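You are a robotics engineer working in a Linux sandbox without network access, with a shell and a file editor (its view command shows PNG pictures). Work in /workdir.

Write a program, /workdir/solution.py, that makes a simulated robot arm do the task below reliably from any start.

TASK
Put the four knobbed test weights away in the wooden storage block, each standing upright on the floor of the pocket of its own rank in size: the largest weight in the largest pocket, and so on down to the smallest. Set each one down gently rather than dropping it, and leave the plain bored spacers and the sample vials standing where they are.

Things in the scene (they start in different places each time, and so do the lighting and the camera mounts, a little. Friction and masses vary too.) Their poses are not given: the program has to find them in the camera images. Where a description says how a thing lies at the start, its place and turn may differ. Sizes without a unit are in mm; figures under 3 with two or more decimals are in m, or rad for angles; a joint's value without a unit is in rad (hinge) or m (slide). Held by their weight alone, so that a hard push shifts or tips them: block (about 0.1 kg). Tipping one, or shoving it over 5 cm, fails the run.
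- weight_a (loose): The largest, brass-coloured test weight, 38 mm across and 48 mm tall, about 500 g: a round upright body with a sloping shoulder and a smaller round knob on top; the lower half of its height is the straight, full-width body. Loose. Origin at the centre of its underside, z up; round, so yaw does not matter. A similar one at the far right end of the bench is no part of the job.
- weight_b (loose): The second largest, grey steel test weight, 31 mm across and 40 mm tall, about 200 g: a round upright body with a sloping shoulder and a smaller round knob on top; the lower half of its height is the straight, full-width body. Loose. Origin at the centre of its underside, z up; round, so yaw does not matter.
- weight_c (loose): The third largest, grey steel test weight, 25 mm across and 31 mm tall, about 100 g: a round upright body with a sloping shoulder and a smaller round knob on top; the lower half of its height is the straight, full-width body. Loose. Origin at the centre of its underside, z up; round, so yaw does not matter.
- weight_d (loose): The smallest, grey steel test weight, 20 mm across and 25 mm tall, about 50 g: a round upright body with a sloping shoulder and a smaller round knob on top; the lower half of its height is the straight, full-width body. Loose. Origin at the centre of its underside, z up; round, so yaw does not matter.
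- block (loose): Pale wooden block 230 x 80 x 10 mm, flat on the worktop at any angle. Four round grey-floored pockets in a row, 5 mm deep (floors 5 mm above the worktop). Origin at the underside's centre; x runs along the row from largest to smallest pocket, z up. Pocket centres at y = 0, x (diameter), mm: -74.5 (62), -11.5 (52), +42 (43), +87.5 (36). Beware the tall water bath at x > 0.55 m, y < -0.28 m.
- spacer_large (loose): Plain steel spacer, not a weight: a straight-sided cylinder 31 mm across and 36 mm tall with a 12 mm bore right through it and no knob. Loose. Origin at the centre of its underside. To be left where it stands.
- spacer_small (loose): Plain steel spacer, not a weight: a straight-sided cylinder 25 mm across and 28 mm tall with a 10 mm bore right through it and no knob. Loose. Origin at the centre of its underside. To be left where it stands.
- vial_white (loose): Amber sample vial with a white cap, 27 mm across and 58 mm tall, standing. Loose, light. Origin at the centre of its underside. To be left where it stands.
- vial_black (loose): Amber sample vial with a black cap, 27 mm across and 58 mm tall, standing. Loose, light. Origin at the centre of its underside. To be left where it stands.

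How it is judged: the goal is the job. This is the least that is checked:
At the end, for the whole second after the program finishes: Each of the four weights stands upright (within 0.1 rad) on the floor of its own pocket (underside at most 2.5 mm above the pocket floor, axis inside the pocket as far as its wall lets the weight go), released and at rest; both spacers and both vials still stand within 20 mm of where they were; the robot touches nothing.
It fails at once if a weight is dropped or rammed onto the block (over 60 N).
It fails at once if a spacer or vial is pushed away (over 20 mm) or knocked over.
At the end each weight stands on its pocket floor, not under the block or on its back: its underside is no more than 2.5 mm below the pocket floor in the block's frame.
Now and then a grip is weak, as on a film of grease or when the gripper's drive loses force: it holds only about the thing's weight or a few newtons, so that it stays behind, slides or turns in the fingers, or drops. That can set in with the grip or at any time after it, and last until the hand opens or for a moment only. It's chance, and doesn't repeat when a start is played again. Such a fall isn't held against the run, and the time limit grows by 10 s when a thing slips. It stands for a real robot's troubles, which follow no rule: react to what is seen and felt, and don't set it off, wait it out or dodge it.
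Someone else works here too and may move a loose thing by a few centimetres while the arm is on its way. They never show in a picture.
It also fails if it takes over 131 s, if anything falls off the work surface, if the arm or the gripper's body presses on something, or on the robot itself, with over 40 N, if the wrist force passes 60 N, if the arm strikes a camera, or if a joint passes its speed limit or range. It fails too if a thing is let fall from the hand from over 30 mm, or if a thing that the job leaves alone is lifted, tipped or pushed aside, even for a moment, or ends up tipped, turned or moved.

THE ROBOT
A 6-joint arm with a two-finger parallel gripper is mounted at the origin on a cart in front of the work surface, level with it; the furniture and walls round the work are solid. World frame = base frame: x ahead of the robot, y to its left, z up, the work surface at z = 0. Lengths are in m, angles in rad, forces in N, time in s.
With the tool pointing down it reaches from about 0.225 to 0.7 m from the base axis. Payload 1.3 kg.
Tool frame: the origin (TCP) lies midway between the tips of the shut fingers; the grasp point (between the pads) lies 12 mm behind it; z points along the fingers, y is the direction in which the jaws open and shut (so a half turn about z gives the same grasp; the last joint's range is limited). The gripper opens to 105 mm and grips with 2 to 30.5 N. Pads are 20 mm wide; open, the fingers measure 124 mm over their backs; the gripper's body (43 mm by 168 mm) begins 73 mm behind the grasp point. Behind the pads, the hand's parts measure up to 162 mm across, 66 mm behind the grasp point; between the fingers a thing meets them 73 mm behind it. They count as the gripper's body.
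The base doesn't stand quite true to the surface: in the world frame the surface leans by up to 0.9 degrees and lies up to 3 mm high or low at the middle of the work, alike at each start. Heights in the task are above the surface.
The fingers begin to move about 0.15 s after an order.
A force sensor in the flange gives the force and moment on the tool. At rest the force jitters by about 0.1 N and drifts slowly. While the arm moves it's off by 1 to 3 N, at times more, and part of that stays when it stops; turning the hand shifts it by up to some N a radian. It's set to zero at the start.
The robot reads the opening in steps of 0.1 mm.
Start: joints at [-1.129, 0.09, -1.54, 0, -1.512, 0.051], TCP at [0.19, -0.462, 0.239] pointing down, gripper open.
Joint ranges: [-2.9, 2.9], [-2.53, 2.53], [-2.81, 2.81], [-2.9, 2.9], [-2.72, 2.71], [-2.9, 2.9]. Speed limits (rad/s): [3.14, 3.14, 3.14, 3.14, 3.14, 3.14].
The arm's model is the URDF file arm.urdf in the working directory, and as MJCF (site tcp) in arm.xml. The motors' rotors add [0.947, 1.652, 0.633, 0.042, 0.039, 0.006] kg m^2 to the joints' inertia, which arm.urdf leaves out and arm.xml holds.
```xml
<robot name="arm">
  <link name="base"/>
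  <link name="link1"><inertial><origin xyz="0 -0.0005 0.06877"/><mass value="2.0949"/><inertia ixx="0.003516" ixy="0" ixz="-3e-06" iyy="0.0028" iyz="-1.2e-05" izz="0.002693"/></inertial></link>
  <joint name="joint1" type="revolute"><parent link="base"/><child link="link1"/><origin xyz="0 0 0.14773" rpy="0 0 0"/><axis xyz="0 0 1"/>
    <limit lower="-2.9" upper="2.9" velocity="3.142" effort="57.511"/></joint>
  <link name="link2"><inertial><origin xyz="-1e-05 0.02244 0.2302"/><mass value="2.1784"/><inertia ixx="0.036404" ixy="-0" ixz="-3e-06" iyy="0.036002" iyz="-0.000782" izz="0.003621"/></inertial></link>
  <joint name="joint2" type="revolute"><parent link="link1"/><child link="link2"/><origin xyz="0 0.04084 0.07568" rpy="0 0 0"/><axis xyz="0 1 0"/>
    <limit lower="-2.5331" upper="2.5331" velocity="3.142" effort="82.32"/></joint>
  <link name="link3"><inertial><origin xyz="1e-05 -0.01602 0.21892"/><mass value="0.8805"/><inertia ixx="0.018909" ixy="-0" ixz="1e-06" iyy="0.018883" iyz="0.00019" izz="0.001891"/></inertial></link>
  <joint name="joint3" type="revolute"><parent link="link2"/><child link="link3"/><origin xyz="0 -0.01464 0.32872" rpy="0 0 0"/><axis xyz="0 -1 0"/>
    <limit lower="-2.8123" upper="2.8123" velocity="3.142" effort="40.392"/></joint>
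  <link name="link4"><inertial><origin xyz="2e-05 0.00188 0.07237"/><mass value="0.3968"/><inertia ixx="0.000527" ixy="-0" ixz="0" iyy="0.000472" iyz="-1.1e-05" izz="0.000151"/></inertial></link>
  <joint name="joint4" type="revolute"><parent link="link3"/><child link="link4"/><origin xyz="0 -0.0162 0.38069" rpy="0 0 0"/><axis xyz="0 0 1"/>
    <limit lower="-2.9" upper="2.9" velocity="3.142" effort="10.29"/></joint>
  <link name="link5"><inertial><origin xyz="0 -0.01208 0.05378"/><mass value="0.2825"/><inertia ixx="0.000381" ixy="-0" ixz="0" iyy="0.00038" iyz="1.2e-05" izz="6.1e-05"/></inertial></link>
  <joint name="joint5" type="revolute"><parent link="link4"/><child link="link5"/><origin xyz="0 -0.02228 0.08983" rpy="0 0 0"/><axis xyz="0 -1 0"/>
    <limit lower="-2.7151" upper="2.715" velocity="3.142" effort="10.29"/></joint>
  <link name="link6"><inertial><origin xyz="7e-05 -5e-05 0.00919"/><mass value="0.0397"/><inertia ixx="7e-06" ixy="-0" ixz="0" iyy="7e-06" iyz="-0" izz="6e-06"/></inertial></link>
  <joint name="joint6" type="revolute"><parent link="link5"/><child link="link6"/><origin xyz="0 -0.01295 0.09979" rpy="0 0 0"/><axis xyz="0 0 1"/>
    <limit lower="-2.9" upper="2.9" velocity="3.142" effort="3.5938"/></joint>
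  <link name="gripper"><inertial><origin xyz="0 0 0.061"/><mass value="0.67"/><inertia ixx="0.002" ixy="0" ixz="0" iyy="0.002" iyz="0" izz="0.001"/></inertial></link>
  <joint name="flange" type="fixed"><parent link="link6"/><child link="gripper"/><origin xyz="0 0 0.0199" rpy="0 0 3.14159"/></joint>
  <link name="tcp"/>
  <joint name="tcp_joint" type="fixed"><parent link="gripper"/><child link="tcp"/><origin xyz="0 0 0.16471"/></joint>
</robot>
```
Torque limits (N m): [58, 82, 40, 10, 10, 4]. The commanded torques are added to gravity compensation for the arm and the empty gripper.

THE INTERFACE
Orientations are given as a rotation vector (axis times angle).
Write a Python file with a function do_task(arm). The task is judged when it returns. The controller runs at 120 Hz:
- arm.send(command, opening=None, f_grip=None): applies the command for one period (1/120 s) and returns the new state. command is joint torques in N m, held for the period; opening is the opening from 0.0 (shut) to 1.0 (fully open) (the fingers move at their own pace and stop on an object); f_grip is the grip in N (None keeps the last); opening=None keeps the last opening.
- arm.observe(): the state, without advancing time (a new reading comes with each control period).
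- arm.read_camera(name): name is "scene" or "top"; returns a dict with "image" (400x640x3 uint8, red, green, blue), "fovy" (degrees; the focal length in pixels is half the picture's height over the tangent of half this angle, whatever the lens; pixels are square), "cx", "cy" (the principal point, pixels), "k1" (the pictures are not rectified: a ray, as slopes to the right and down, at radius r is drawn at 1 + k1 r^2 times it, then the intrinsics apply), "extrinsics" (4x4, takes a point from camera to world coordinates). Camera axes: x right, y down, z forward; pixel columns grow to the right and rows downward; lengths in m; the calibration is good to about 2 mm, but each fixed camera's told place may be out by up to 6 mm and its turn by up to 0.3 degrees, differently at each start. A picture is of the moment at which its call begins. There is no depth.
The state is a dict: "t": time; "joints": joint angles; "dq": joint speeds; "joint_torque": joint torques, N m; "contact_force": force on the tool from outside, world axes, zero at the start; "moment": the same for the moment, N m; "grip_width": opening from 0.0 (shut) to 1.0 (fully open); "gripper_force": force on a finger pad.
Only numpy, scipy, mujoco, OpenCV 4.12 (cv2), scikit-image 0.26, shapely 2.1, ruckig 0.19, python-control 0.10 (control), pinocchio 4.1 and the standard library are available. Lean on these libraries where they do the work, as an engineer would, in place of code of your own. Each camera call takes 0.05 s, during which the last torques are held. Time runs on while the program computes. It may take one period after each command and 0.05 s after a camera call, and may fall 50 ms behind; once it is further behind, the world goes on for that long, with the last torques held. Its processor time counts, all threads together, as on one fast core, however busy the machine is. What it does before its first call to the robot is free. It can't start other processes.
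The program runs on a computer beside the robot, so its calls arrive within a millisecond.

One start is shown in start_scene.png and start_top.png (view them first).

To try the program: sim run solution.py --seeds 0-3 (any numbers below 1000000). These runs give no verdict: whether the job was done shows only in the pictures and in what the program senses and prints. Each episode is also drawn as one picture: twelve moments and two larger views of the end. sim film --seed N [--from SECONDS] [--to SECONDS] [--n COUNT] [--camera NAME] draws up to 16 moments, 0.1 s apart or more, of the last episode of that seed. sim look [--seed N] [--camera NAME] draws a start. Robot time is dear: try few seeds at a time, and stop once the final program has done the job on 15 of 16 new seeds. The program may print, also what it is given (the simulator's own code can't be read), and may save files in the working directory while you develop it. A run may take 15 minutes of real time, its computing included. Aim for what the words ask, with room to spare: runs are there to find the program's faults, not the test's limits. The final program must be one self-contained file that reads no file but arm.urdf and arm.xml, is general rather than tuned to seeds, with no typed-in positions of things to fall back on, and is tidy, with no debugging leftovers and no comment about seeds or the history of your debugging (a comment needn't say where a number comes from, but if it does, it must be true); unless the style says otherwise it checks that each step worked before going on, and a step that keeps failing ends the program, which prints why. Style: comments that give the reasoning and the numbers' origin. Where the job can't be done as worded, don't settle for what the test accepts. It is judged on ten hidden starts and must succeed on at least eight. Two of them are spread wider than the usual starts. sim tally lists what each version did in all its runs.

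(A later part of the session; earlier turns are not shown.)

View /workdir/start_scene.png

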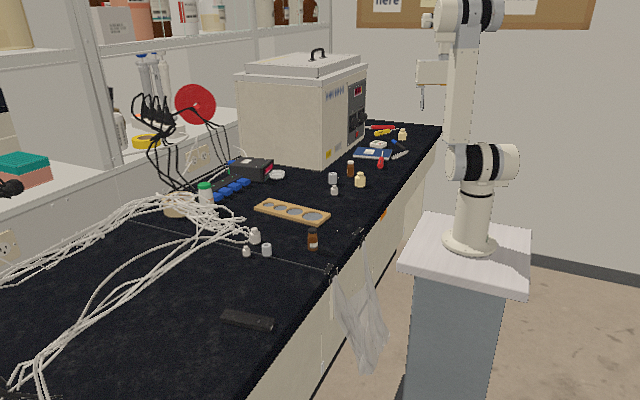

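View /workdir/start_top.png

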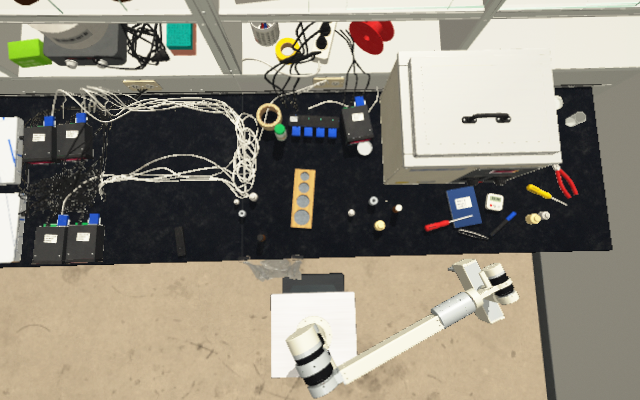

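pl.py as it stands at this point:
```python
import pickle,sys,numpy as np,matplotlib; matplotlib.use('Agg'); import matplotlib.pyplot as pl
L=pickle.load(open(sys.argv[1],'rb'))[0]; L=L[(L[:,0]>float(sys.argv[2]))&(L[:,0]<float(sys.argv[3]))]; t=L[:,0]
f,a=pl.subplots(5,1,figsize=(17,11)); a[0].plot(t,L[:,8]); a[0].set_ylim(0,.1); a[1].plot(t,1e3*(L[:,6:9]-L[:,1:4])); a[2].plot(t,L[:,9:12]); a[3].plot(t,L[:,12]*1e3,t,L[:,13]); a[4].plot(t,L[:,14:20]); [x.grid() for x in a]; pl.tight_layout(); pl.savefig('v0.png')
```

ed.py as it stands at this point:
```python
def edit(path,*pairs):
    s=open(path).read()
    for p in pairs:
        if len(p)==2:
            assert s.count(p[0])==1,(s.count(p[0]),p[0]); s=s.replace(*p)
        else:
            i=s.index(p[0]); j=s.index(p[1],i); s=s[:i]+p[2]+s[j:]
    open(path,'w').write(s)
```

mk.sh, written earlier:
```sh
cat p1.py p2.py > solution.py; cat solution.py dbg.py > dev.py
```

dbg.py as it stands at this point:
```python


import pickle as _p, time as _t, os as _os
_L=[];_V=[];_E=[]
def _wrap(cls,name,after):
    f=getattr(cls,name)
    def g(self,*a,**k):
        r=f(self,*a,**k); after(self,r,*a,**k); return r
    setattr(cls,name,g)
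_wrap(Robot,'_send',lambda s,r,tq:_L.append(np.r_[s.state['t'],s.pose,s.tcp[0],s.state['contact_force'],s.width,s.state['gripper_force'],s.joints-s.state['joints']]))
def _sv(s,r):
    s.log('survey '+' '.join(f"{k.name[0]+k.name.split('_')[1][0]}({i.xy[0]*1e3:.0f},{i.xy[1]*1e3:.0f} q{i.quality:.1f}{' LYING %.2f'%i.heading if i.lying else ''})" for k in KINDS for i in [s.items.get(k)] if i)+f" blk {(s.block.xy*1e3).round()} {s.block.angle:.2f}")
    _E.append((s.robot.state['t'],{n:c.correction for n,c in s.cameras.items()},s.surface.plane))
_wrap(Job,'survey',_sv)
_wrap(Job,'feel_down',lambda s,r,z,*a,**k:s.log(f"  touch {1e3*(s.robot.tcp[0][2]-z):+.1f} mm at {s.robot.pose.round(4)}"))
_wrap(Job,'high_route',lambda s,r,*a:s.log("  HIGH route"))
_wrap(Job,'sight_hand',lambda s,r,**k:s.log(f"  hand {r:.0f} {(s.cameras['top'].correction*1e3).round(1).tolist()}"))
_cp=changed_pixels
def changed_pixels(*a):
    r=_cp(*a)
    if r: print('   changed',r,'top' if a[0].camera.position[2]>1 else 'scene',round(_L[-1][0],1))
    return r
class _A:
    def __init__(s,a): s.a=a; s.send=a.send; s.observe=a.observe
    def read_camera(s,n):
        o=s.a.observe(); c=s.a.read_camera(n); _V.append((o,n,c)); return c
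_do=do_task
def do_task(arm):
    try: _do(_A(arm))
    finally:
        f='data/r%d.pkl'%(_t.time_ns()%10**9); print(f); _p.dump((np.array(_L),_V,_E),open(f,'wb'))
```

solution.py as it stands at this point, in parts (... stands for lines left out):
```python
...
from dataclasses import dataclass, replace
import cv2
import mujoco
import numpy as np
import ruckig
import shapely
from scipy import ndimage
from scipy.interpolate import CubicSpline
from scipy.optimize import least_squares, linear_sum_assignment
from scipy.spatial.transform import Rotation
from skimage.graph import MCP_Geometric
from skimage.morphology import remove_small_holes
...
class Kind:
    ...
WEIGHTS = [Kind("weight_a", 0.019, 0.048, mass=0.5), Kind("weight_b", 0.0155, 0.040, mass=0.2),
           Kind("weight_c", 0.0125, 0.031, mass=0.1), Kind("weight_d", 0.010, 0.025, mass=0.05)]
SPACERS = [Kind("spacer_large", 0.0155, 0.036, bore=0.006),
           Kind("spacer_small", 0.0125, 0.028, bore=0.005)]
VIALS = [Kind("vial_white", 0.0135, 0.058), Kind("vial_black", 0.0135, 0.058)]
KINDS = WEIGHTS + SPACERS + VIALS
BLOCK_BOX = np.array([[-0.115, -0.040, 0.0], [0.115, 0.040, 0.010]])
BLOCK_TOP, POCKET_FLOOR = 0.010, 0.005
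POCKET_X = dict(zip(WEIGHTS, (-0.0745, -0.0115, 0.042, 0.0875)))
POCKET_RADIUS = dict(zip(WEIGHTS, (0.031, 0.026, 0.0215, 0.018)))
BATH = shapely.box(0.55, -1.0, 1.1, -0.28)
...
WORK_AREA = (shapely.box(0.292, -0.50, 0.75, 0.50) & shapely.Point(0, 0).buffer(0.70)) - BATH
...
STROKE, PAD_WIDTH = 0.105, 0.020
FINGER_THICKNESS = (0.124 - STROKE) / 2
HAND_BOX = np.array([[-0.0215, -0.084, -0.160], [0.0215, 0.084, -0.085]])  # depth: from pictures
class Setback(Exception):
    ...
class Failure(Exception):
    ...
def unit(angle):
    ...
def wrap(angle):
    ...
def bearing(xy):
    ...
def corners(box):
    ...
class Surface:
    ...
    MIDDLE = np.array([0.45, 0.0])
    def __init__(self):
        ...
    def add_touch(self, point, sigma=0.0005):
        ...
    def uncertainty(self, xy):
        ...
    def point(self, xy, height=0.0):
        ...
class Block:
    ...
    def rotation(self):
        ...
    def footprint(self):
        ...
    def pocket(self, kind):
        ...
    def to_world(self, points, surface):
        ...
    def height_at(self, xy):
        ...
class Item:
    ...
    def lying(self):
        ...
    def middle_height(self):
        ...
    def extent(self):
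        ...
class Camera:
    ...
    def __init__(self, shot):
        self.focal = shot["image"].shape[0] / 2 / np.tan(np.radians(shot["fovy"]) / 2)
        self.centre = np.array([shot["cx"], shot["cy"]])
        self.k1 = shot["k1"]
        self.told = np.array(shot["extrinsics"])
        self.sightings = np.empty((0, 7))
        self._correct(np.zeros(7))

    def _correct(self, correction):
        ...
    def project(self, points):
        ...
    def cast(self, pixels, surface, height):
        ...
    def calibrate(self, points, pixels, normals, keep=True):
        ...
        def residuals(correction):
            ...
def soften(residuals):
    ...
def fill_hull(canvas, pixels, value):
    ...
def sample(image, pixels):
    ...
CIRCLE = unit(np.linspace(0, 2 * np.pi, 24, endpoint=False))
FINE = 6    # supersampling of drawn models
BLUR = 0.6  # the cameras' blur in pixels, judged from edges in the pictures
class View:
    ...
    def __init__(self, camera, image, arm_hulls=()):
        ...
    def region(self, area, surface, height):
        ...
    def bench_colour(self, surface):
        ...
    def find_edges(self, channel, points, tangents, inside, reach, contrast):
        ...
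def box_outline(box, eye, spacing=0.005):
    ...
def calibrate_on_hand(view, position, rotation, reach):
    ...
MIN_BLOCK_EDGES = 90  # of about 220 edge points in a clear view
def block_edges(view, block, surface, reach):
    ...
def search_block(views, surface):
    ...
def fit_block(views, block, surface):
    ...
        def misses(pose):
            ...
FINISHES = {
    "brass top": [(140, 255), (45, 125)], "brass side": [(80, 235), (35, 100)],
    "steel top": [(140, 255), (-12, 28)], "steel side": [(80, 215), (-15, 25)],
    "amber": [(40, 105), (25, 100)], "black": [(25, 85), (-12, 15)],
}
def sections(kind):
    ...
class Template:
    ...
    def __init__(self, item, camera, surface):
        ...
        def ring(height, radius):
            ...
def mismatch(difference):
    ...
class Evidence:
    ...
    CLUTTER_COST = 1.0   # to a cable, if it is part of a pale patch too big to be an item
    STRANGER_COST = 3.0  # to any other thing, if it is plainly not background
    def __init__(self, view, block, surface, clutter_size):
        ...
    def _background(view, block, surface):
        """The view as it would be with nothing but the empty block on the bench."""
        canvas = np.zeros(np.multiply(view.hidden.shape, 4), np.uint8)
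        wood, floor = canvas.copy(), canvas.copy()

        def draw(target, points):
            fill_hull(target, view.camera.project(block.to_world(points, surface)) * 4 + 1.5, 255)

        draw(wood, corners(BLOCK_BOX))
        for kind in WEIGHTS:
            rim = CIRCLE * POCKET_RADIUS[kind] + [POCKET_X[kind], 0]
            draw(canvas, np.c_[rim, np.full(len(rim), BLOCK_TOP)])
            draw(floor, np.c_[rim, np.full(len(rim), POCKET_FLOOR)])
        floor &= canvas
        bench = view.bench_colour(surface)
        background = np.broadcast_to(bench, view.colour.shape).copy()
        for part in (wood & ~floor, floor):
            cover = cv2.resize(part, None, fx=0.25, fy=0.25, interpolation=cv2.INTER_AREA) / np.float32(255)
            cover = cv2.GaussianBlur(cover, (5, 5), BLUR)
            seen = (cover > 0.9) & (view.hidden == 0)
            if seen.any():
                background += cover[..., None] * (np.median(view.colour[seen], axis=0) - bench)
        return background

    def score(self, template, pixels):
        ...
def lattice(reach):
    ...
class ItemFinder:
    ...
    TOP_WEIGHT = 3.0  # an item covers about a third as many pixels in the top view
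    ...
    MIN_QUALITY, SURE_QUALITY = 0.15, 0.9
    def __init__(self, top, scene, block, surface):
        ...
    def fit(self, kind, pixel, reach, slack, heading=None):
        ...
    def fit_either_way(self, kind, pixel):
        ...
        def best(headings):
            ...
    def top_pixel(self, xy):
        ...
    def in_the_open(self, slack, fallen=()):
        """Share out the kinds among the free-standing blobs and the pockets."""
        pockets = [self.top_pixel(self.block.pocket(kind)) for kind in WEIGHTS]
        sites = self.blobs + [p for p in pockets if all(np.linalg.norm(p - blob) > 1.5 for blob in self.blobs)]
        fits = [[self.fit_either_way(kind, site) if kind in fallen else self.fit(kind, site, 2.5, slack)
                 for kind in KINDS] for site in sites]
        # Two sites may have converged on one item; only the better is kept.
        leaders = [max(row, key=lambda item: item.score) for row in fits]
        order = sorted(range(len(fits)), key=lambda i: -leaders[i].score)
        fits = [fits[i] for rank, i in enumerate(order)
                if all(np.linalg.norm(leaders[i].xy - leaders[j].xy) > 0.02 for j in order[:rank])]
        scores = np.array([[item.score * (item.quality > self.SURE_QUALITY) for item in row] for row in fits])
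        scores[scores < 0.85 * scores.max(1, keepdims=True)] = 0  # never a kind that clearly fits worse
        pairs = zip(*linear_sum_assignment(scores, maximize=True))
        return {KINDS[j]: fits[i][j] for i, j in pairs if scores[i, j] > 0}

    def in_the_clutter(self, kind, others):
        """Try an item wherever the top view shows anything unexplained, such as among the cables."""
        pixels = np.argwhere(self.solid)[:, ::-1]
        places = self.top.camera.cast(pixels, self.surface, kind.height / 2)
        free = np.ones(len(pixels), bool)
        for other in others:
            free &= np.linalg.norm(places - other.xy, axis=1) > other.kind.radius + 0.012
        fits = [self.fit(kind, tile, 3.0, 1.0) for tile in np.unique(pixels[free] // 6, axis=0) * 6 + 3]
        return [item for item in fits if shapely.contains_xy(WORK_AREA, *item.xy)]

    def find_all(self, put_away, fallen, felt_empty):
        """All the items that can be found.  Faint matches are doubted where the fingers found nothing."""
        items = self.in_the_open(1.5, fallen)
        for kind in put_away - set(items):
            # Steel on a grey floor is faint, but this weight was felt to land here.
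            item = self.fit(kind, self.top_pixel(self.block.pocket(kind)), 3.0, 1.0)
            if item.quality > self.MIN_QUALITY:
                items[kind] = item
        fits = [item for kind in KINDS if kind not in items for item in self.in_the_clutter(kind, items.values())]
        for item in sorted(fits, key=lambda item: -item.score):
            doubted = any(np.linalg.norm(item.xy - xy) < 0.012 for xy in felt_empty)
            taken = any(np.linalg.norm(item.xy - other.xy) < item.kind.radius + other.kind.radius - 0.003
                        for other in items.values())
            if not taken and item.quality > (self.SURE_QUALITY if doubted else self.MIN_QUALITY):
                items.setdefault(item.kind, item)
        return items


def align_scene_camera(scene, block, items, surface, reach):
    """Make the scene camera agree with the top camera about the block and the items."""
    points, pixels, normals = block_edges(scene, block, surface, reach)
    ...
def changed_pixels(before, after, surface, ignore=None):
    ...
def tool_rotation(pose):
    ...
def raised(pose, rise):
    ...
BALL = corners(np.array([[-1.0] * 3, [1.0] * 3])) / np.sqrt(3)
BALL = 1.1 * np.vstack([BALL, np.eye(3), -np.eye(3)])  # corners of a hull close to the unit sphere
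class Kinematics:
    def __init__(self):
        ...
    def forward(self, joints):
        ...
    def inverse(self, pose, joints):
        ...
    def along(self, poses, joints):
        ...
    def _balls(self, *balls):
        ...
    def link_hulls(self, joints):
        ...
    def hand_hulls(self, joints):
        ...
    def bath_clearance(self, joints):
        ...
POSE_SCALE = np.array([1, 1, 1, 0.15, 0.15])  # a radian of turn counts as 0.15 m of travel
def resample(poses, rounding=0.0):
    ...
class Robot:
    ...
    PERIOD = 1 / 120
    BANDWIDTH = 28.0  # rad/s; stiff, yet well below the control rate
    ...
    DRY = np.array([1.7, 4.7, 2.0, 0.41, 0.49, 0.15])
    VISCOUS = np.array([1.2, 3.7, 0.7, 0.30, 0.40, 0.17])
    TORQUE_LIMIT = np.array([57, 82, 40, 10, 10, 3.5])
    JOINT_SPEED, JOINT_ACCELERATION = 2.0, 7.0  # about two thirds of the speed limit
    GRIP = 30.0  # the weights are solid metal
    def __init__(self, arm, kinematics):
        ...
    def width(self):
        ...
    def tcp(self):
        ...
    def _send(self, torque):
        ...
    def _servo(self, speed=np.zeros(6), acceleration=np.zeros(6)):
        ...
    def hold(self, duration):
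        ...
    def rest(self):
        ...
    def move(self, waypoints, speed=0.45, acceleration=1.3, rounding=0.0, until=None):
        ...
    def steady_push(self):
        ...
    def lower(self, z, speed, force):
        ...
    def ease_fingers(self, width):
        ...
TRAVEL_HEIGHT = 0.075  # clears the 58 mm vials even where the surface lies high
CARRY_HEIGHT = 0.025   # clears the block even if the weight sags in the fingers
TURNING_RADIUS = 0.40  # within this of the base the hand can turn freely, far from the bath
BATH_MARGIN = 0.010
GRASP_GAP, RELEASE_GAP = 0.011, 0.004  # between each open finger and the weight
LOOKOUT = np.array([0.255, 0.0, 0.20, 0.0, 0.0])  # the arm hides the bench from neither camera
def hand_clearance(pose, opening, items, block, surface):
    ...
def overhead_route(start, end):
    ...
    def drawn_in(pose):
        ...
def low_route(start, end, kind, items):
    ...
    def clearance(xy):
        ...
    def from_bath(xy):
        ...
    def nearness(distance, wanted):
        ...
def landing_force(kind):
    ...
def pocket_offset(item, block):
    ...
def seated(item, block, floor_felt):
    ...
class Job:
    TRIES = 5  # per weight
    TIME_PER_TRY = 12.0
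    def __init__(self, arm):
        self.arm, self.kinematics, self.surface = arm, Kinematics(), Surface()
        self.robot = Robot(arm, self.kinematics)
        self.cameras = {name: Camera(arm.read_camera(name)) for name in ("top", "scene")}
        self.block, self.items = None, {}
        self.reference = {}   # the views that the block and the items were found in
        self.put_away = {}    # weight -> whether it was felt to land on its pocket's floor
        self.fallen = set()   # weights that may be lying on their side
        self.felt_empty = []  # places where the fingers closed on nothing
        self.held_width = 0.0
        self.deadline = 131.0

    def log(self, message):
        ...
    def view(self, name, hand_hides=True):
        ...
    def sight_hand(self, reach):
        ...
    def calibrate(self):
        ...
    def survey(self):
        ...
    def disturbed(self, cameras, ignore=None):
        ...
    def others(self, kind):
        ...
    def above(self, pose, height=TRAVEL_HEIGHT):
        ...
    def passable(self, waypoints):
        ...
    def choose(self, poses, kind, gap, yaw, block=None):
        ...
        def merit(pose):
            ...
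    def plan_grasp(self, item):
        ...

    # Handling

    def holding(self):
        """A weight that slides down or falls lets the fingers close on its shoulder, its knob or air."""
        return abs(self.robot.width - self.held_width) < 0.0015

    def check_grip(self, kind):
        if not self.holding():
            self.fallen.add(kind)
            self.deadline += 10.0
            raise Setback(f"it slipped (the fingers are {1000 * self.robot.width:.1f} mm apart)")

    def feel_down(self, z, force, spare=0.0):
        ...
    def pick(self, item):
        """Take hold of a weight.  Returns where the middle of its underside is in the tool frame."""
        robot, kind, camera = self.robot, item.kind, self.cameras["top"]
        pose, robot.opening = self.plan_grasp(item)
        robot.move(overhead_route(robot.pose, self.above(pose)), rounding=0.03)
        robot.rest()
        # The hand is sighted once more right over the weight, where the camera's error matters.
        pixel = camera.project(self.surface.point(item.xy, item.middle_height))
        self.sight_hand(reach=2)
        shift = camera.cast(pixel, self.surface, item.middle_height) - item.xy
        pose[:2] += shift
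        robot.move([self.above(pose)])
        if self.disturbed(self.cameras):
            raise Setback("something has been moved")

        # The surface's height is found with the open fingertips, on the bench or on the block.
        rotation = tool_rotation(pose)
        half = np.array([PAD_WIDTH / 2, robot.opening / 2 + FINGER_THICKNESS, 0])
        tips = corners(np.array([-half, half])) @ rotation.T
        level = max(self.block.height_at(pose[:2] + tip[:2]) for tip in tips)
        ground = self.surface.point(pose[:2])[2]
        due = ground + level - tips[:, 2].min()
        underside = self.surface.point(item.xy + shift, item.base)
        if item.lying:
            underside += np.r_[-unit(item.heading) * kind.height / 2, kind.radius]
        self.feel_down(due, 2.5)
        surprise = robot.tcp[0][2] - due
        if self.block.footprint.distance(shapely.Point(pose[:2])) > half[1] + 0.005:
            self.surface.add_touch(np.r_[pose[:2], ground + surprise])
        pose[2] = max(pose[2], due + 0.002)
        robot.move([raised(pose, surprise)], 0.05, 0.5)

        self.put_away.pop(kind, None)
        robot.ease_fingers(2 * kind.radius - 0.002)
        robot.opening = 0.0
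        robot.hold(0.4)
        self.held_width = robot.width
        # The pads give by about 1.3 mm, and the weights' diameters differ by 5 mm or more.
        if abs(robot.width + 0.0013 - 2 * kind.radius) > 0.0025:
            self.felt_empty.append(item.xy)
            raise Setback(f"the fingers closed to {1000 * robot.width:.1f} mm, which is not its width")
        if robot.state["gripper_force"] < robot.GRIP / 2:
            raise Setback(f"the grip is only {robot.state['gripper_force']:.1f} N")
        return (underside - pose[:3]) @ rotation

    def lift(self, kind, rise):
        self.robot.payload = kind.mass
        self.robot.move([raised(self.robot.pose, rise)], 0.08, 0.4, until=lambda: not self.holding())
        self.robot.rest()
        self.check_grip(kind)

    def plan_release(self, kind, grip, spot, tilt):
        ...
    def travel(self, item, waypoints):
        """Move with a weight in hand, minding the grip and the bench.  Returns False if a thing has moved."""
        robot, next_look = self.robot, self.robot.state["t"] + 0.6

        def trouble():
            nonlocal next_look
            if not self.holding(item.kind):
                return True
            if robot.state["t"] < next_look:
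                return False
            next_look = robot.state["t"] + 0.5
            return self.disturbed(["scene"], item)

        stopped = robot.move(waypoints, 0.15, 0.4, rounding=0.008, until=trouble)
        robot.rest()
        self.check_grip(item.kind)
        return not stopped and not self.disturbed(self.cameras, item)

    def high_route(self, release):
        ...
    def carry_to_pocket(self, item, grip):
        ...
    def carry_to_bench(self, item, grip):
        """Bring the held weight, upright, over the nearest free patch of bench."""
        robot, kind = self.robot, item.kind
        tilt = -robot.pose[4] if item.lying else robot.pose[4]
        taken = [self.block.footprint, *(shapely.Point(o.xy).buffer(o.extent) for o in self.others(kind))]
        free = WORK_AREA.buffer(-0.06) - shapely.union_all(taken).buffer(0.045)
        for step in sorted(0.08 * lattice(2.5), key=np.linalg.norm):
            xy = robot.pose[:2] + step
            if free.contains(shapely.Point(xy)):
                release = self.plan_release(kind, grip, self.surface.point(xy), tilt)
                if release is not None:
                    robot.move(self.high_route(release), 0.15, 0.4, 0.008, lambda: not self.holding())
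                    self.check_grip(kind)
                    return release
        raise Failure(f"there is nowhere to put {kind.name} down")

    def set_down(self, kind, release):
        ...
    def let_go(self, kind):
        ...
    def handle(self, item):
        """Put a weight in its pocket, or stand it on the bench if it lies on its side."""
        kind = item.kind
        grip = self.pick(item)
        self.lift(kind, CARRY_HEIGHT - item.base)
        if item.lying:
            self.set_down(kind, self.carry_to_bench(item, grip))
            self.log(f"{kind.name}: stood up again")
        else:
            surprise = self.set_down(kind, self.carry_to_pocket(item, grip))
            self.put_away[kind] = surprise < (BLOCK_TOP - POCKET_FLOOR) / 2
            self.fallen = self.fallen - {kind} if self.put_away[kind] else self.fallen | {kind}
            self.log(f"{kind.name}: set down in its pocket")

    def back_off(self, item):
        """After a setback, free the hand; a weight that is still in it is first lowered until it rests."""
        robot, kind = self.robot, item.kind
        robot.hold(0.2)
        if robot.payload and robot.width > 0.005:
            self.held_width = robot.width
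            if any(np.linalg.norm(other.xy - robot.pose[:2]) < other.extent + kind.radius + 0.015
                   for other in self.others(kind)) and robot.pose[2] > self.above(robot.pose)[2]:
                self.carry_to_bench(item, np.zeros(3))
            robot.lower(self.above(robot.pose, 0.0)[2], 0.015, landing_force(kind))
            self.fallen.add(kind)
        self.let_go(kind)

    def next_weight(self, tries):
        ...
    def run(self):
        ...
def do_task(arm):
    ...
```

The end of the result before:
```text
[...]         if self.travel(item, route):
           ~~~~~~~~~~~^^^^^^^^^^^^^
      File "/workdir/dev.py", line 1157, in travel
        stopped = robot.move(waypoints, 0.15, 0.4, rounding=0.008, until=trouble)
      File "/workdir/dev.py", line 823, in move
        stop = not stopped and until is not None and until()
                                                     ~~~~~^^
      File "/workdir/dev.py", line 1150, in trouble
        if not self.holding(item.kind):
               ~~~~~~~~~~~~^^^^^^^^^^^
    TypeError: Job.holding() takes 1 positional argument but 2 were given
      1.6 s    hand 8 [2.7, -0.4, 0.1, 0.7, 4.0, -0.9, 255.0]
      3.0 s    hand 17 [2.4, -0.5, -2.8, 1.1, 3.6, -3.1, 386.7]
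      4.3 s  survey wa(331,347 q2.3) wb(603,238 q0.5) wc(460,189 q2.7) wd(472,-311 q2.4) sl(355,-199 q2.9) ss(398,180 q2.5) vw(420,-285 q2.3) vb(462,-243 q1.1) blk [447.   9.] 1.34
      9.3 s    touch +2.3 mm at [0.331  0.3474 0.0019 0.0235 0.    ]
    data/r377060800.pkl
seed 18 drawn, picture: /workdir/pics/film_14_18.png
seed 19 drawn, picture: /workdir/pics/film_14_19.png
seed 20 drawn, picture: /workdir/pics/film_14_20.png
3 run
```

```bash
cd /workdir; sed -i 's/holding(item.kind)/holding()/' p2.py; sh mk.sh; grep -n "holding(" solution.py; python3 -m pyflakes solution.py; wc -l solution.py; sim run dev.py --seeds 18 | cut -c1-215
```

```text
1066:    def holding(self):
1071:        if not self.holding():
1131:        self.robot.move([raised(self.robot.pose, rise)], 0.08, 0.4, until=lambda: not self.holding())
1150:            if not self.holding():
1202:                    robot.move(self.high_route(release), 0.15, 0.4, 0.008, lambda: not self.holding())
1302 solution.py
seed 18: stopped at 128.86 s: the program stopped with an error, or used up its computing time (128.86 s, 7.64 s of it while the program computed)
  peaks (forces smoothed over 0.04 s; joint_speed as a share of its limit): {'wrist_N': 5.99, 'joint_speed': 0.59}; upsets: ['weight_a was moved 35 mm at 2.3 s']
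  printed:
    Traceback (most recent call last):
      File "/workdir/dev.py", line 1333, in do_task
        f='data/r%d.pkl'%(_t.time_ns()%10**9); print(f); _p.dump((np.array(_L),_V,_E),open(f,'wb'))
                                                         ~~~~~~~^^^^^^^^^^^^^^^^^^^^^^^^^^^^^^^^^^^
    OSError: [Errno 27] File too large
      1.6 s    hand 8 [-1.7, 0.7, -0.3, -1.2, -2.7, 0.1, 171.6]
      3.0 s    hand 20 [-1.8, 1.0, 1.6, -1.6, -2.5, 1.4, 237.7]
      4.3 s  survey wa(482,196 q2.5) wb(350,-276 q2.7) wc(420,-174 q2.8) wd(517,-206 q2.6) sl(424,243 q2.6) ss(507,364 q2.6) vw(407,353 q2.0) vb(469,-343 q1.3) blk [643. 144.] 4.87
      9.1 s    touch +2.8 mm at [ 0.4824  0.196   0.0024 -0.0059  0.    ]
     15.3 s    touch +0.4 mm at [ 0.6317  0.2173  0.0215 -0.0177  0.    ]
     16.5 s  weight_a: set down in its pocket
     18.2 s  survey wa(633,220 q1.0) wb(350,-276 q2.7) wc(420,-174 q2.8) wd(517,-206 q2.6) sl(424,242 q2.6) ss(507,362 q2.6) vw(407,351 q2.0) vb(469,-343 q1.3) blk [643. 143.] 4.87
     22.9 s    touch +1.1 mm at [ 0.3503 -0.2761  0.0009 -0.0122  0.    ]
     31.6 s    touch +0.8 mm at [0.6409 0.1543 0.0195 0.0618 0.    ]
     32.7 s  weight_b: set down in its pocket
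     34.4 s  survey wa(633,220 q0.9) wb(639,154 q0.9) wc(420,-175 q2.8) wd(517,-207 q2.6) sl(424,242 q2.6) ss(507,362 q2.6) vw(407,351 q2.0) vb(469,-343 q1.3) blk [643. 143.] 4.87
     38.5 s    touch +0.2 mm at [ 0.4205 -0.1746  0.0014 -0.0012  0.    ]
     47.1 s    touch -3.2 mm at [ 0.6491  0.1015  0.0139 -0.8922  0.    ]
     48.4 s  weight_c: set down in its pocket
     50.1 s  survey wa(632,220 q0.9) wb(632,222 q0.9) wc(639,155 q1.0) wd(517,-206 q2.6) sl(424,242 q2.6) ss(507,362 q2.6) vw(407,351 q2.0) vb(469,-343 q1.3) blk [643. 143.] 4.87
     54.8 s    touch +0.8 mm at [ 0.6394  0.1557  0.0131 -0.0234  0.    ]
     56.0 s  weight_c: the fingers closed to 29.8 mm, which is not its width
     59.1 s  survey wa(632,220 q0.8) wb(638,156 q0.7) wc(640,157 q1.0) wd(517,-206 q2.6) sl(424,242 q2.6) ss(507,363 q2.6) vw(407,352 q2.0) vb(469,-343 q1.3) blk [643. 143.] 4.87
     64.0 s    touch +0.6 mm at [ 0.5169 -0.2064  0.0019  0.013   0.    ]
     65.3 s  weight_d: the grip is only 5.3 N
     68.2 s  survey wa(632,220 q0.8) wb(638,156 q0.7) wc(640,157 q1.0) wd(517,-205 q2.9) sl(424,242 q2.6) ss(507,363 q2.6) vw(407,352 q2.0) vb(469,-343 q1.3) blk [643. 143.] 4.87
     72.5 s    touch +0.1 mm at [ 0.5167 -0.2054  0.0019  0.0143  0.    ]
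     79.3 s    touch -0.2 mm at [0.6562 0.0568 0.015  0.0863 0.    ]
     80.5 s  weight_d: set down in its pocket
     82.1 s  survey wa(631,220 q0.7) wb(638,156 q0.3) wc(632,224 q0.9) wd(644,160 q0.9) sl(424,242 q2.6) ss(507,363 q2.6) vw(407,352 q2.0) vb(469,-343 q1.3) blk [643. 143.] 4.87
     87.0 s    touch +0.1 mm at [0.632  0.2228 0.013  1.387  0.    ]
     88.3 s  weight_c: the fingers closed to 36.9 mm, which is not its width
     91.6 s  survey wa(630,219 q0.7) wb(638,155 q0.3) wc(630,224 q1.0) wd(644,159 q1.0) sl(424,241 q2.6) ss(507,362 q2.6) vw(407,351 q2.0) vb(469,-343 q1.3) blk [643. 143.] 4.87
     96.6 s    touch +0.0 mm at [0.6295 0.2239 0.0128 1.6511 0.    ]
     97.8 s  weight_c: the fingers closed to 36.8 mm, which is not its width
    101.2 s  survey wa(629,218 q0.7) wb(638,155 q0.3) wc(630,223 q1.0) wd(644,159 q0.9) sl(424,241 q2.6) ss(507,362 q2.6) vw(407,351 q2.0) vb(469,-343 q1.3) blk [643. 142.] 4.87
    105.6 s    touch +0.1 mm at [0.644  0.1587 0.0132 0.5033 0.    ]
    106.8 s  weight_d: the fingers closed to 29.8 mm, which is not its width
    109.9 s  survey wa(629,218 q0.7) wb(636,157 q0.3) wc(629,223 q1.0) wd(643,160 q1.0) sl(424,241 q2.6) ss(507,362 q2.6) vw(407,351 q2.0) vb(469,-343 q1.3) blk [643. 143.] 4.87
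    114.5 s    touch +0.1 mm at [0.6433 0.1602 0.0132 0.3749 0.    ]
    115.7 s  weight_d: the fingers closed to 29.8 mm, which is not its width
    118.7 s  survey wa(629,218 q0.8) wb(635,158 q0.4) wc(630,223 q1.0) wd(641,161 q0.9) sl(424,241 q2.6) ss(507,362 q2.6) vw(407,351 q2.0) vb(469,-343 q1.3) blk [643. 143.] 4.87
    123.6 s    touch -0.0 mm at [0.6296 0.2233 0.013  1.3882 0.    ]
    124.8 s  weight_c: the fingers closed to 36.9 mm, which is not its width
    128.1 s  survey wa(628,217 q0.8) wb(635,157 q0.4) wc(628,222 q1.0) wd(641,161 q1.1) sl(424,241 q2.6) ss(507,362 q2.6) vw(407,351 q2.0) vb(469,-343 q1.3) blk [643. 142.] 4.87
    128.1 s  giving up: weight_c is not in its pocket after 5 tries
    data/r421951607.pkl
seed 18 drawn, picture: /workdir/pics/film_15_18.png
1 run
```

```bash
cd /workdir; ls -la data/r421951607.pkl; python3 - <<'E'
import pickle,numpy as np,cv2
u=pickle._Unpickler(open('data/r421951607.pkl','rb'))
try: u.load()
except Exception as e: print(repr(e))
V=[v for v in u.memo.values() if isinstance(v,tuple) and len(v)==3 and isinstance(v[0],dict) and isinstance(v[1],str)]
L=[v for v in u.memo.values() if isinstance(v,np.ndarray) and v.ndim==2 and v.shape[1]==20][0]
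pickle.dump((L,V,[]),open('data/s18.pkl','wb')); print(len(V),V[-1][0]['t'])
t=[]
for T in(4.3,18.2,34.4,50.1,59.1,82.1):
    w=[v for v in V if abs(v[0]['t']-T)<.15]
    if len(w)>1: t.append(cv2.resize(np.hstack([w[0][2]['image'][135:190,240:320],w[1][2]['image'][190:245,210:290]]),None,fx=6,fy=6,interpolation=cv2.INTER_CUBIC))
t+=[t[0]*0]*3
cv2.imwrite('v.png',np.vstack([np.hstack(t[i:i+2]) for i in(0,2,4)])[...,::-1])
E
python3 pl.py data/s18.pkl 37 68
```

View /workdir/v.png

View /workdir/v0.png

```text
-rw-r--r-- 1 agent agent 67108864 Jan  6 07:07 data/r421951607.pkl
EOFError()
84 118.7417
```

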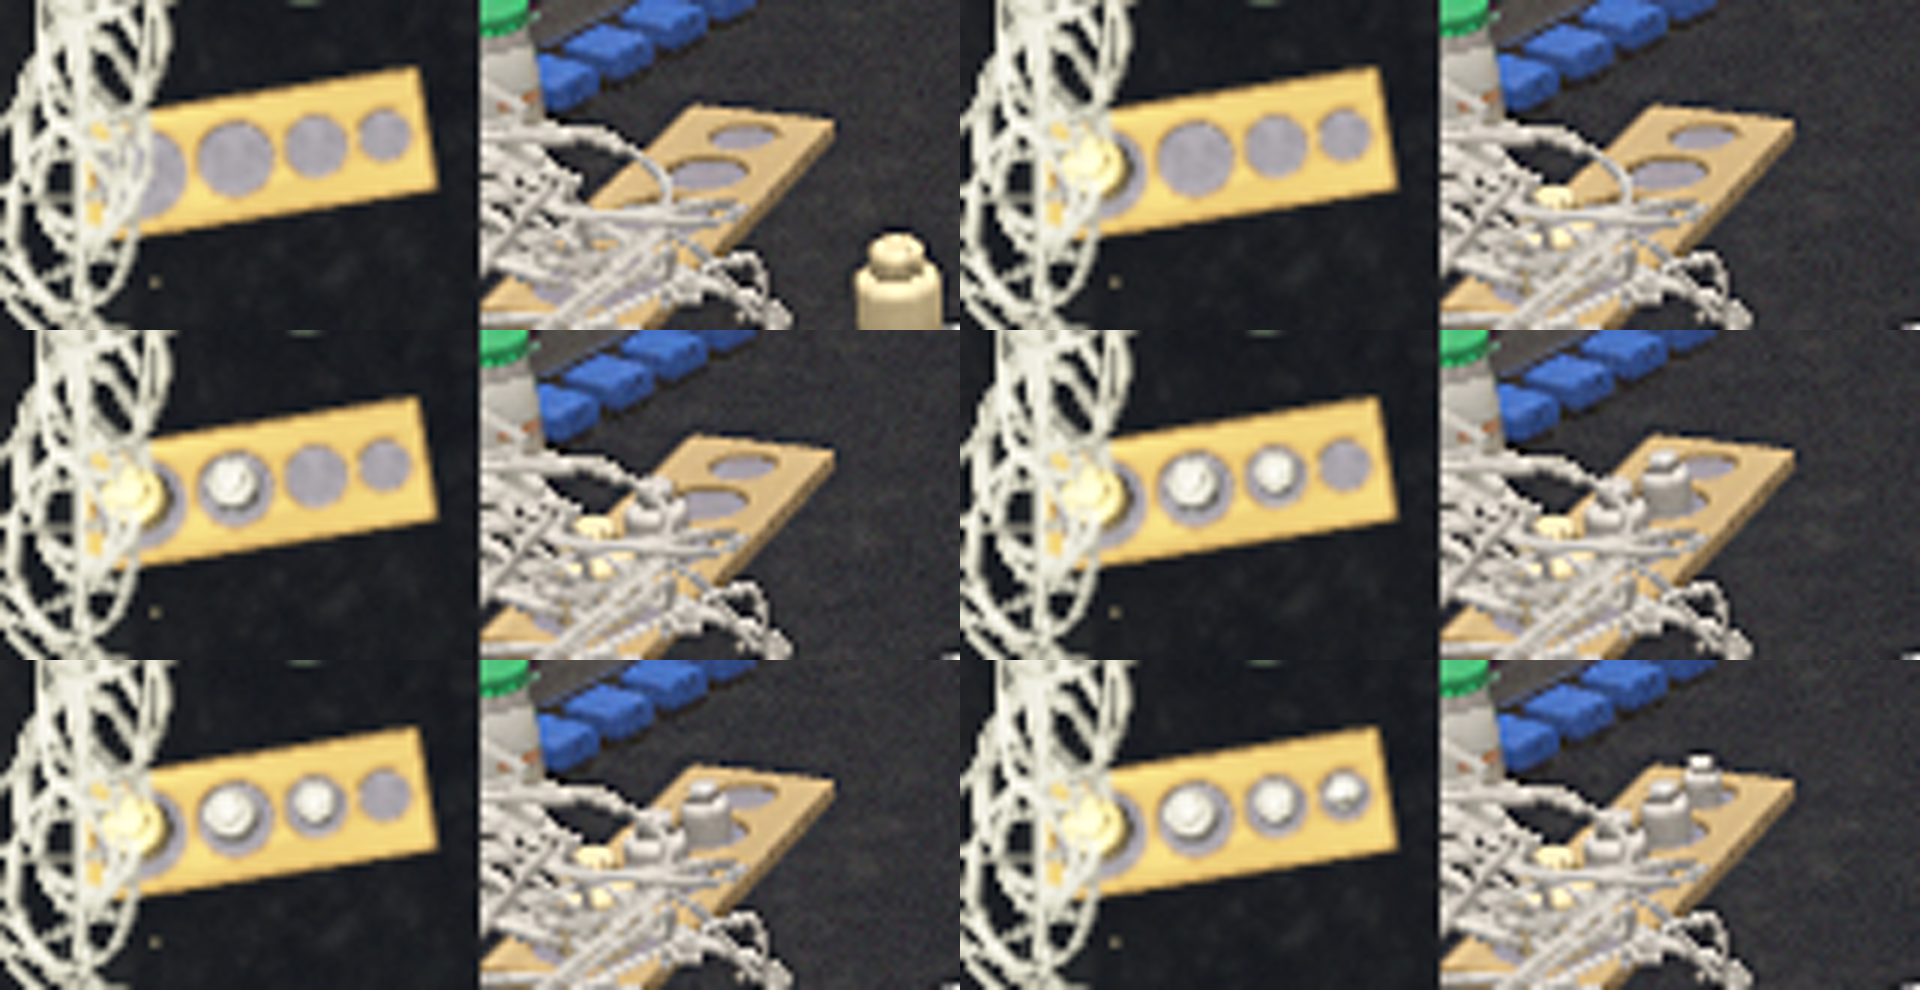

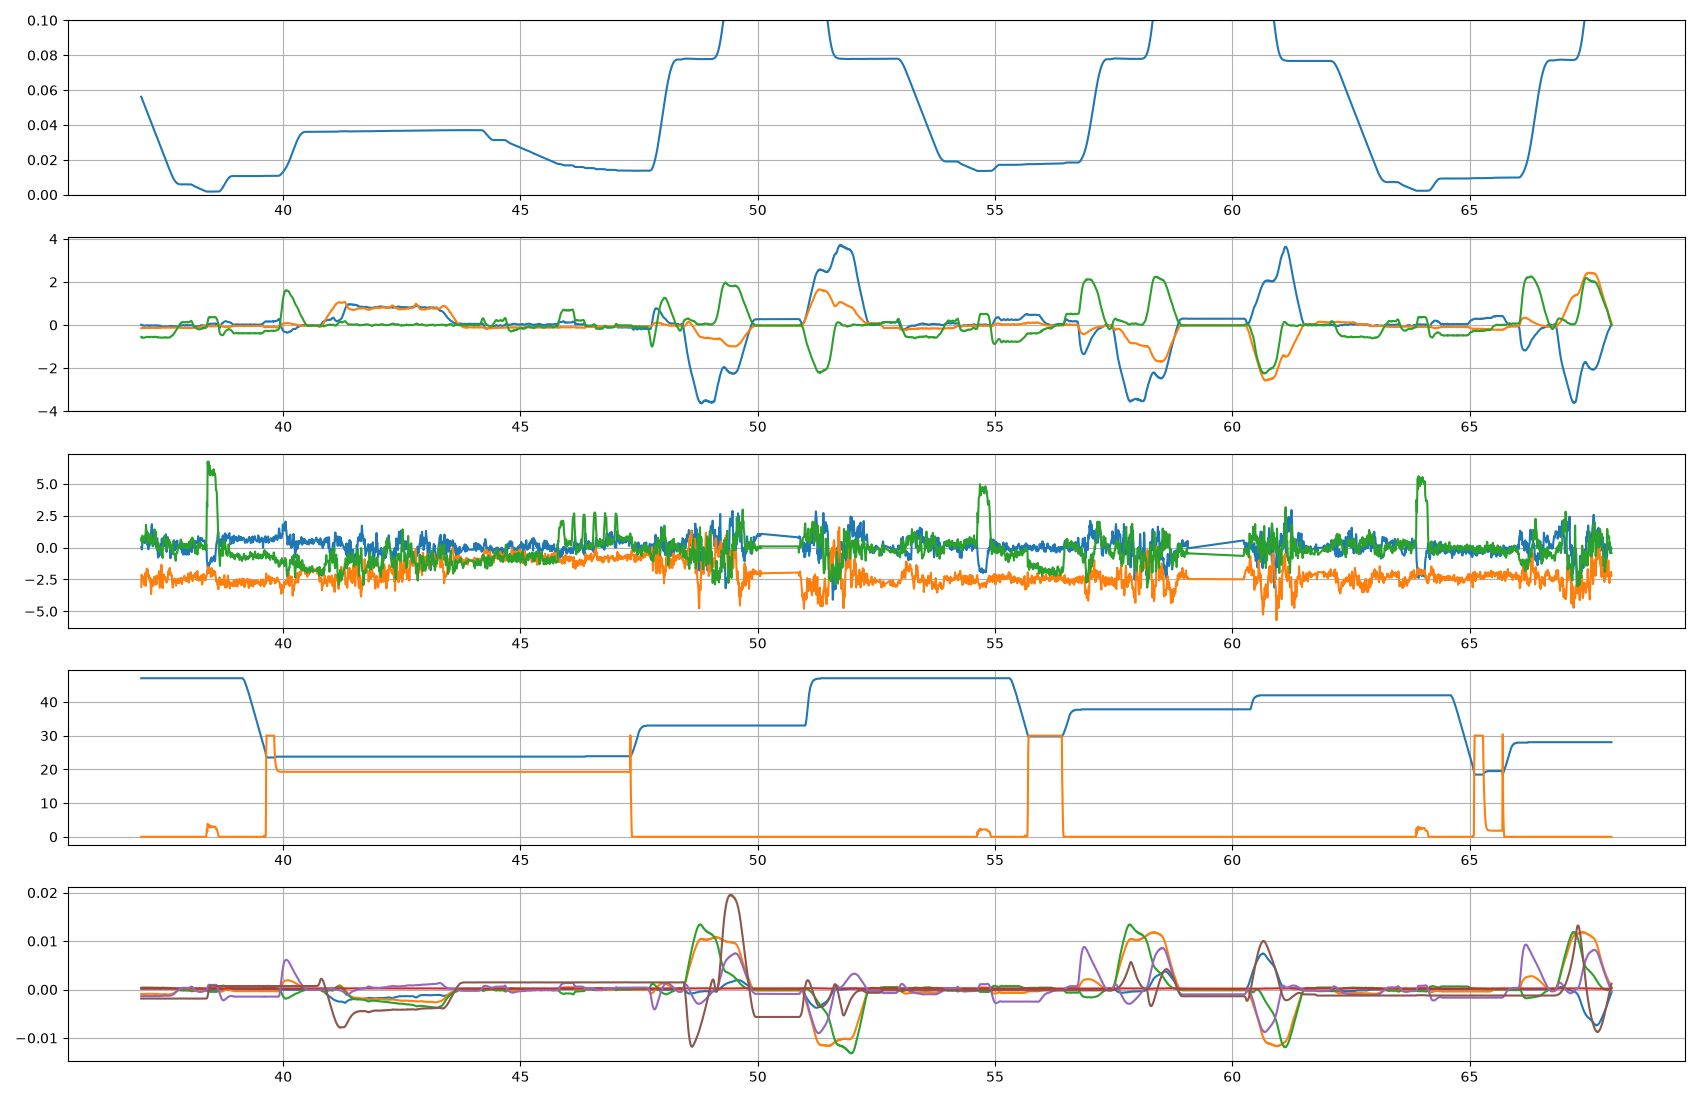

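```bash
cd /workdir; rm data/r421951607.pkl; python3 - <<'E'
from ed import edit
edit('p1.py',
("        self.sightings = np.empty((0, 7))\n","        self.sightings = np.empty((0, 7))  # point, pixel, normal\n        self.block_colours = {}  # as first seen, while the pockets were empty\n"),
("        for part in (wood & ~floor, floor):","        return background",'''        colours = view.camera.block_colours
        for name, part in (("wood", wood & ~floor), ("floor", floor)):
            cover = cv2.resize(part, None, fx=0.25, fy=0.25, interpolation=cv2.INTER_AREA) / np.float32(255)
            cover = cv2.GaussianBlur(cover, (5, 5), BLUR)
            if name not in colours:
                seen = view.colour[cover > 0.9]
                lit = seen[:, 0] >= 0.85 * np.percentile(seen[:, 0], 80)
                colours[name] = np.median(seen[lit], axis=0)
            background += cover[..., None] * (colours[name] - bench)
'''),
("        scores = np.array([[item.score * (item","    def in_the_clutter",'''        scores = np.array([[item.score for item in row] for row in fits])
        scores[scores < 0.9 * scores.max(1, keepdims=True)] = 0  # never a kind that clearly fits worse
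        chosen = [fits[i][j] for i, j in zip(*linear_sum_assignment(scores, maximize=True)) if scores[i, j] > 0]
        return {item.kind: item for item in chosen if item.quality > self.SURE_QUALITY}

'''),
("    def find_all","            doubted =",'''    def find_all(self, put_away, fallen, felt_empty):
        """All the items that can be found, faint matches being weighed against what the hand has felt."""
        def unlikely(item):
            return item.base > 0 and item.kind not in put_away | fallen

        items = {kind: item for kind, item in self.in_the_open(1.5, fallen).items() if not unlikely(item)}
        for kind in put_away:
            # Steel on a grey floor is faint, but this weight was felt to land here.
            if kind not in items or (items[kind].base > 0 and kind not in fallen):
                item = self.fit(kind, self.top_pixel(self.block.pocket(kind)), 3.0, 1.0)
                if item.quality > self.MIN_QUALITY:
                    items = {k: other for k, other in items.items() if np.linalg.norm(other.xy - item.xy) > 0.02}
                    items[kind] = item
        fits = [item for kind in KINDS if kind not in items for item in self.in_the_clutter(kind, items.values())]
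        for item in sorted(fits, key=lambda item: -item.score * (0.3 if unlikely(item) else 1.0)):
'''))
edit('p2.py',
("self.put_away.pop(kind, None)\n","self.put_away.pop(kind, None)\n        self.fallen.add(kind)\n"),
("            self.fallen.add(kind)\n            self.deadline","            self.deadline"),
("landing_force(kind))\n            self.fallen.add(kind)\n","landing_force(kind))\n"),
("= surprise < (BLOCK","= abs(surprise) < (BLOCK"),
("            self.fallen = self.fallen - {kind} if self.put_away[kind] else self.fallen | {kind}\n","            if self.put_away[kind]:\n                self.fallen.discard(kind)\n"),
("# weights that may be lying on their side","# weights gripped but not felt to land well: they may lie on their side"))
s=open('p2.py').read().replace("check_grip(kind)","check_grip()").replace("check_grip(item.kind)","check_grip()").replace("check_grip(self, kind)","check_grip(self)"); open('p2.py','w').write(s)
edit('dbg.py',("_V.append((o,n,c)); return c","(abs(o['dq']).max()<.03 and len(_V)<76) and _V.append((o,n,c)); return c"))
E
sh mk.sh; grep -n "check_grip" solution.py; cat > t6.py <<'E'
import pickle,sys
from solution import *
for f,T in(('s18',{4.3:'',18.2:'a',34.4:'ab',50.1:'abc',82.1:'abcd',110:'abcd'}),('r861459944',{4.3:'',20.9:'a',34:'ab',59.6:'abcd'}),('r473262552',{4.3:'',59.7:'abcd'})):
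    V=pickle.load(open(f'data/{f}.pkl','rb'))[1]
    class A:
        t=0
        def v(s,n): return min((v for v in V if v[1]==n),key=lambda v:abs(v[0]['t']-s.t))
        def observe(s): return s.v('top')[0]
        def read_camera(s,n): return s.v(n)[2]
    a=A(); J=Job(a); R=J.robot; R.move=lambda *a,**k:0; R.rest=lambda:0
    for a.t in(1.6,3.): R.state=a.observe(); J.sight_hand(5)
    for a.t,p in T.items():
      for fl in (0,1):
        J.put_away={k:True for k in WEIGHTS if k.name[-1] in p}; J.fallen=set(J.put_away) if fl else set(); J.survey()
        print(f,a.t,len(J.items),[(round(1e3*float(pocket_offset(J.items[k],J.block)),1),round(float(J.items[k].quality),1),J.items[k].lying) for k in WEIGHTS])
E
python3 t6.py; python3 t5.py | grep -E "DIFF w|DIFF s|MISS|NO"
```

```text
1079:    def check_grip(self):
1142:        self.check_grip()
1168:        self.check_grip()
1212:                    self.check_grip()
1220:        self.check_grip()
s18 4.3 8 [(150.9, 2.5, False), (519.8, 2.7, False), (359.1, 2.8, False), (298.3, 2.6, False)]
s18 4.3 8 [(150.9, 2.5, False), (519.8, 2.7, False), (359.1, 2.8, False), (298.3, 2.6, False)]
s18 18.2 8 [(4.0, 0.9, False), (519.8, 2.7, False), (359.2, 2.8, False), (298.3, 2.6, False)]
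s18 18.2 8 [(3.5, 0.9, False), (519.8, 2.7, False), (359.2, 2.8, False), (298.3, 2.6, False)]
s18 34.4 8 [(4.0, 0.9, False), (1.4, 0.9, False), (359.2, 2.8, False), (298.3, 2.6, False)]
s18 34.4 8 [(3.6, 0.9, False), (1.4, 0.9, False), (359.2, 2.8, False), (298.3, 2.6, False)]
s18 50.1 8 [(3.9, 1.0, False), (1.5, 0.9, False), (2.0, 1.4, False), (298.3, 2.6, False)]
s18 50.1 8 [(3.5, 1.0, False), (1.5, 0.9, False), (2.0, 1.4, False), (298.3, 2.6, False)]
s18 82.1 8 [(3.9, 0.9, False), (2.6, 1.0, False), (2.0, 1.4, False), (1.0, 1.6, False)]
s18 82.1 8 [(3.5, 0.9, False), (2.6, 1.0, False), (2.0, 1.4, False), (1.0, 1.6, False)]
s18 110 8 [(2.8, 1.1, False), (4.0, 1.0, False), (2.0, 1.4, False), (1.0, 1.5, False)]
s18 110 8 [(2.6, 1.1, False), (4.0, 1.0, False), (2.0, 1.4, False), (0.9, 1.5, False)]
r861459944 4.3 8 [(396.4, 2.6, False), (195.7, 2.8, False), (104.4, 2.9, False), (86.4, 3.1, False)]
r861459944 4.3 8 [(396.4, 2.7, False), (195.7, 2.8, False), (104.4, 2.9, False), (86.4, 3.1, False)]
r861459944 20.9 8 [(1.1, 2.0, False), (195.8, 2.8, False), (104.5, 2.9, False), (86.5, 3.1, False)]
r861459944 20.9 8 [(1.2, 2.0, False), (195.8, 2.8, False), (104.5, 2.9, False), (86.5, 3.1, False)]
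r861459944 34 8 [(1.2, 2.0, False), (2.3, 1.6, False), (104.4, 2.8, False), (86.4, 3.1, False)]
r861459944 34 8 [(1.2, 2.0, False), (2.0, 1.6, False), (104.4, 2.8, False), (86.4, 3.1, False)]
r861459944 59.6 8 [(1.2, 2.0, False), (2.3, 1.6, False), (0.8, 1.6, False), (0.8, 1.7, False)]
r861459944 59.6 8 [(1.2, 2.0, False), (2.0, 1.6, False), (0.7, 1.7, False), (0.9, 1.7, False)]
r473262552 4.3 8 [(248.5, 2.4, False), (205.7, 2.8, False), (208.5, 2.8, False), (501.2, 3.0, False)]
r473262552 4.3 8 [(248.5, 2.4, False), (205.7, 2.8, False), (208.5, 2.8, False), (501.2, 3.0, False)]
r473262552 59.7 8 [(0.8, 2.1, False), (1.4, 1.5, False), (1.4, 1.4, False), (0.7, 1.6, False)]
r473262552 59.7 8 [(0.8, 2.1, False), (1.4, 1.5, False), (1.4, 1.4, False), (0.6, 1.6, False)]
28  DIFF weight_d [0.599 0.317] q0.52
```

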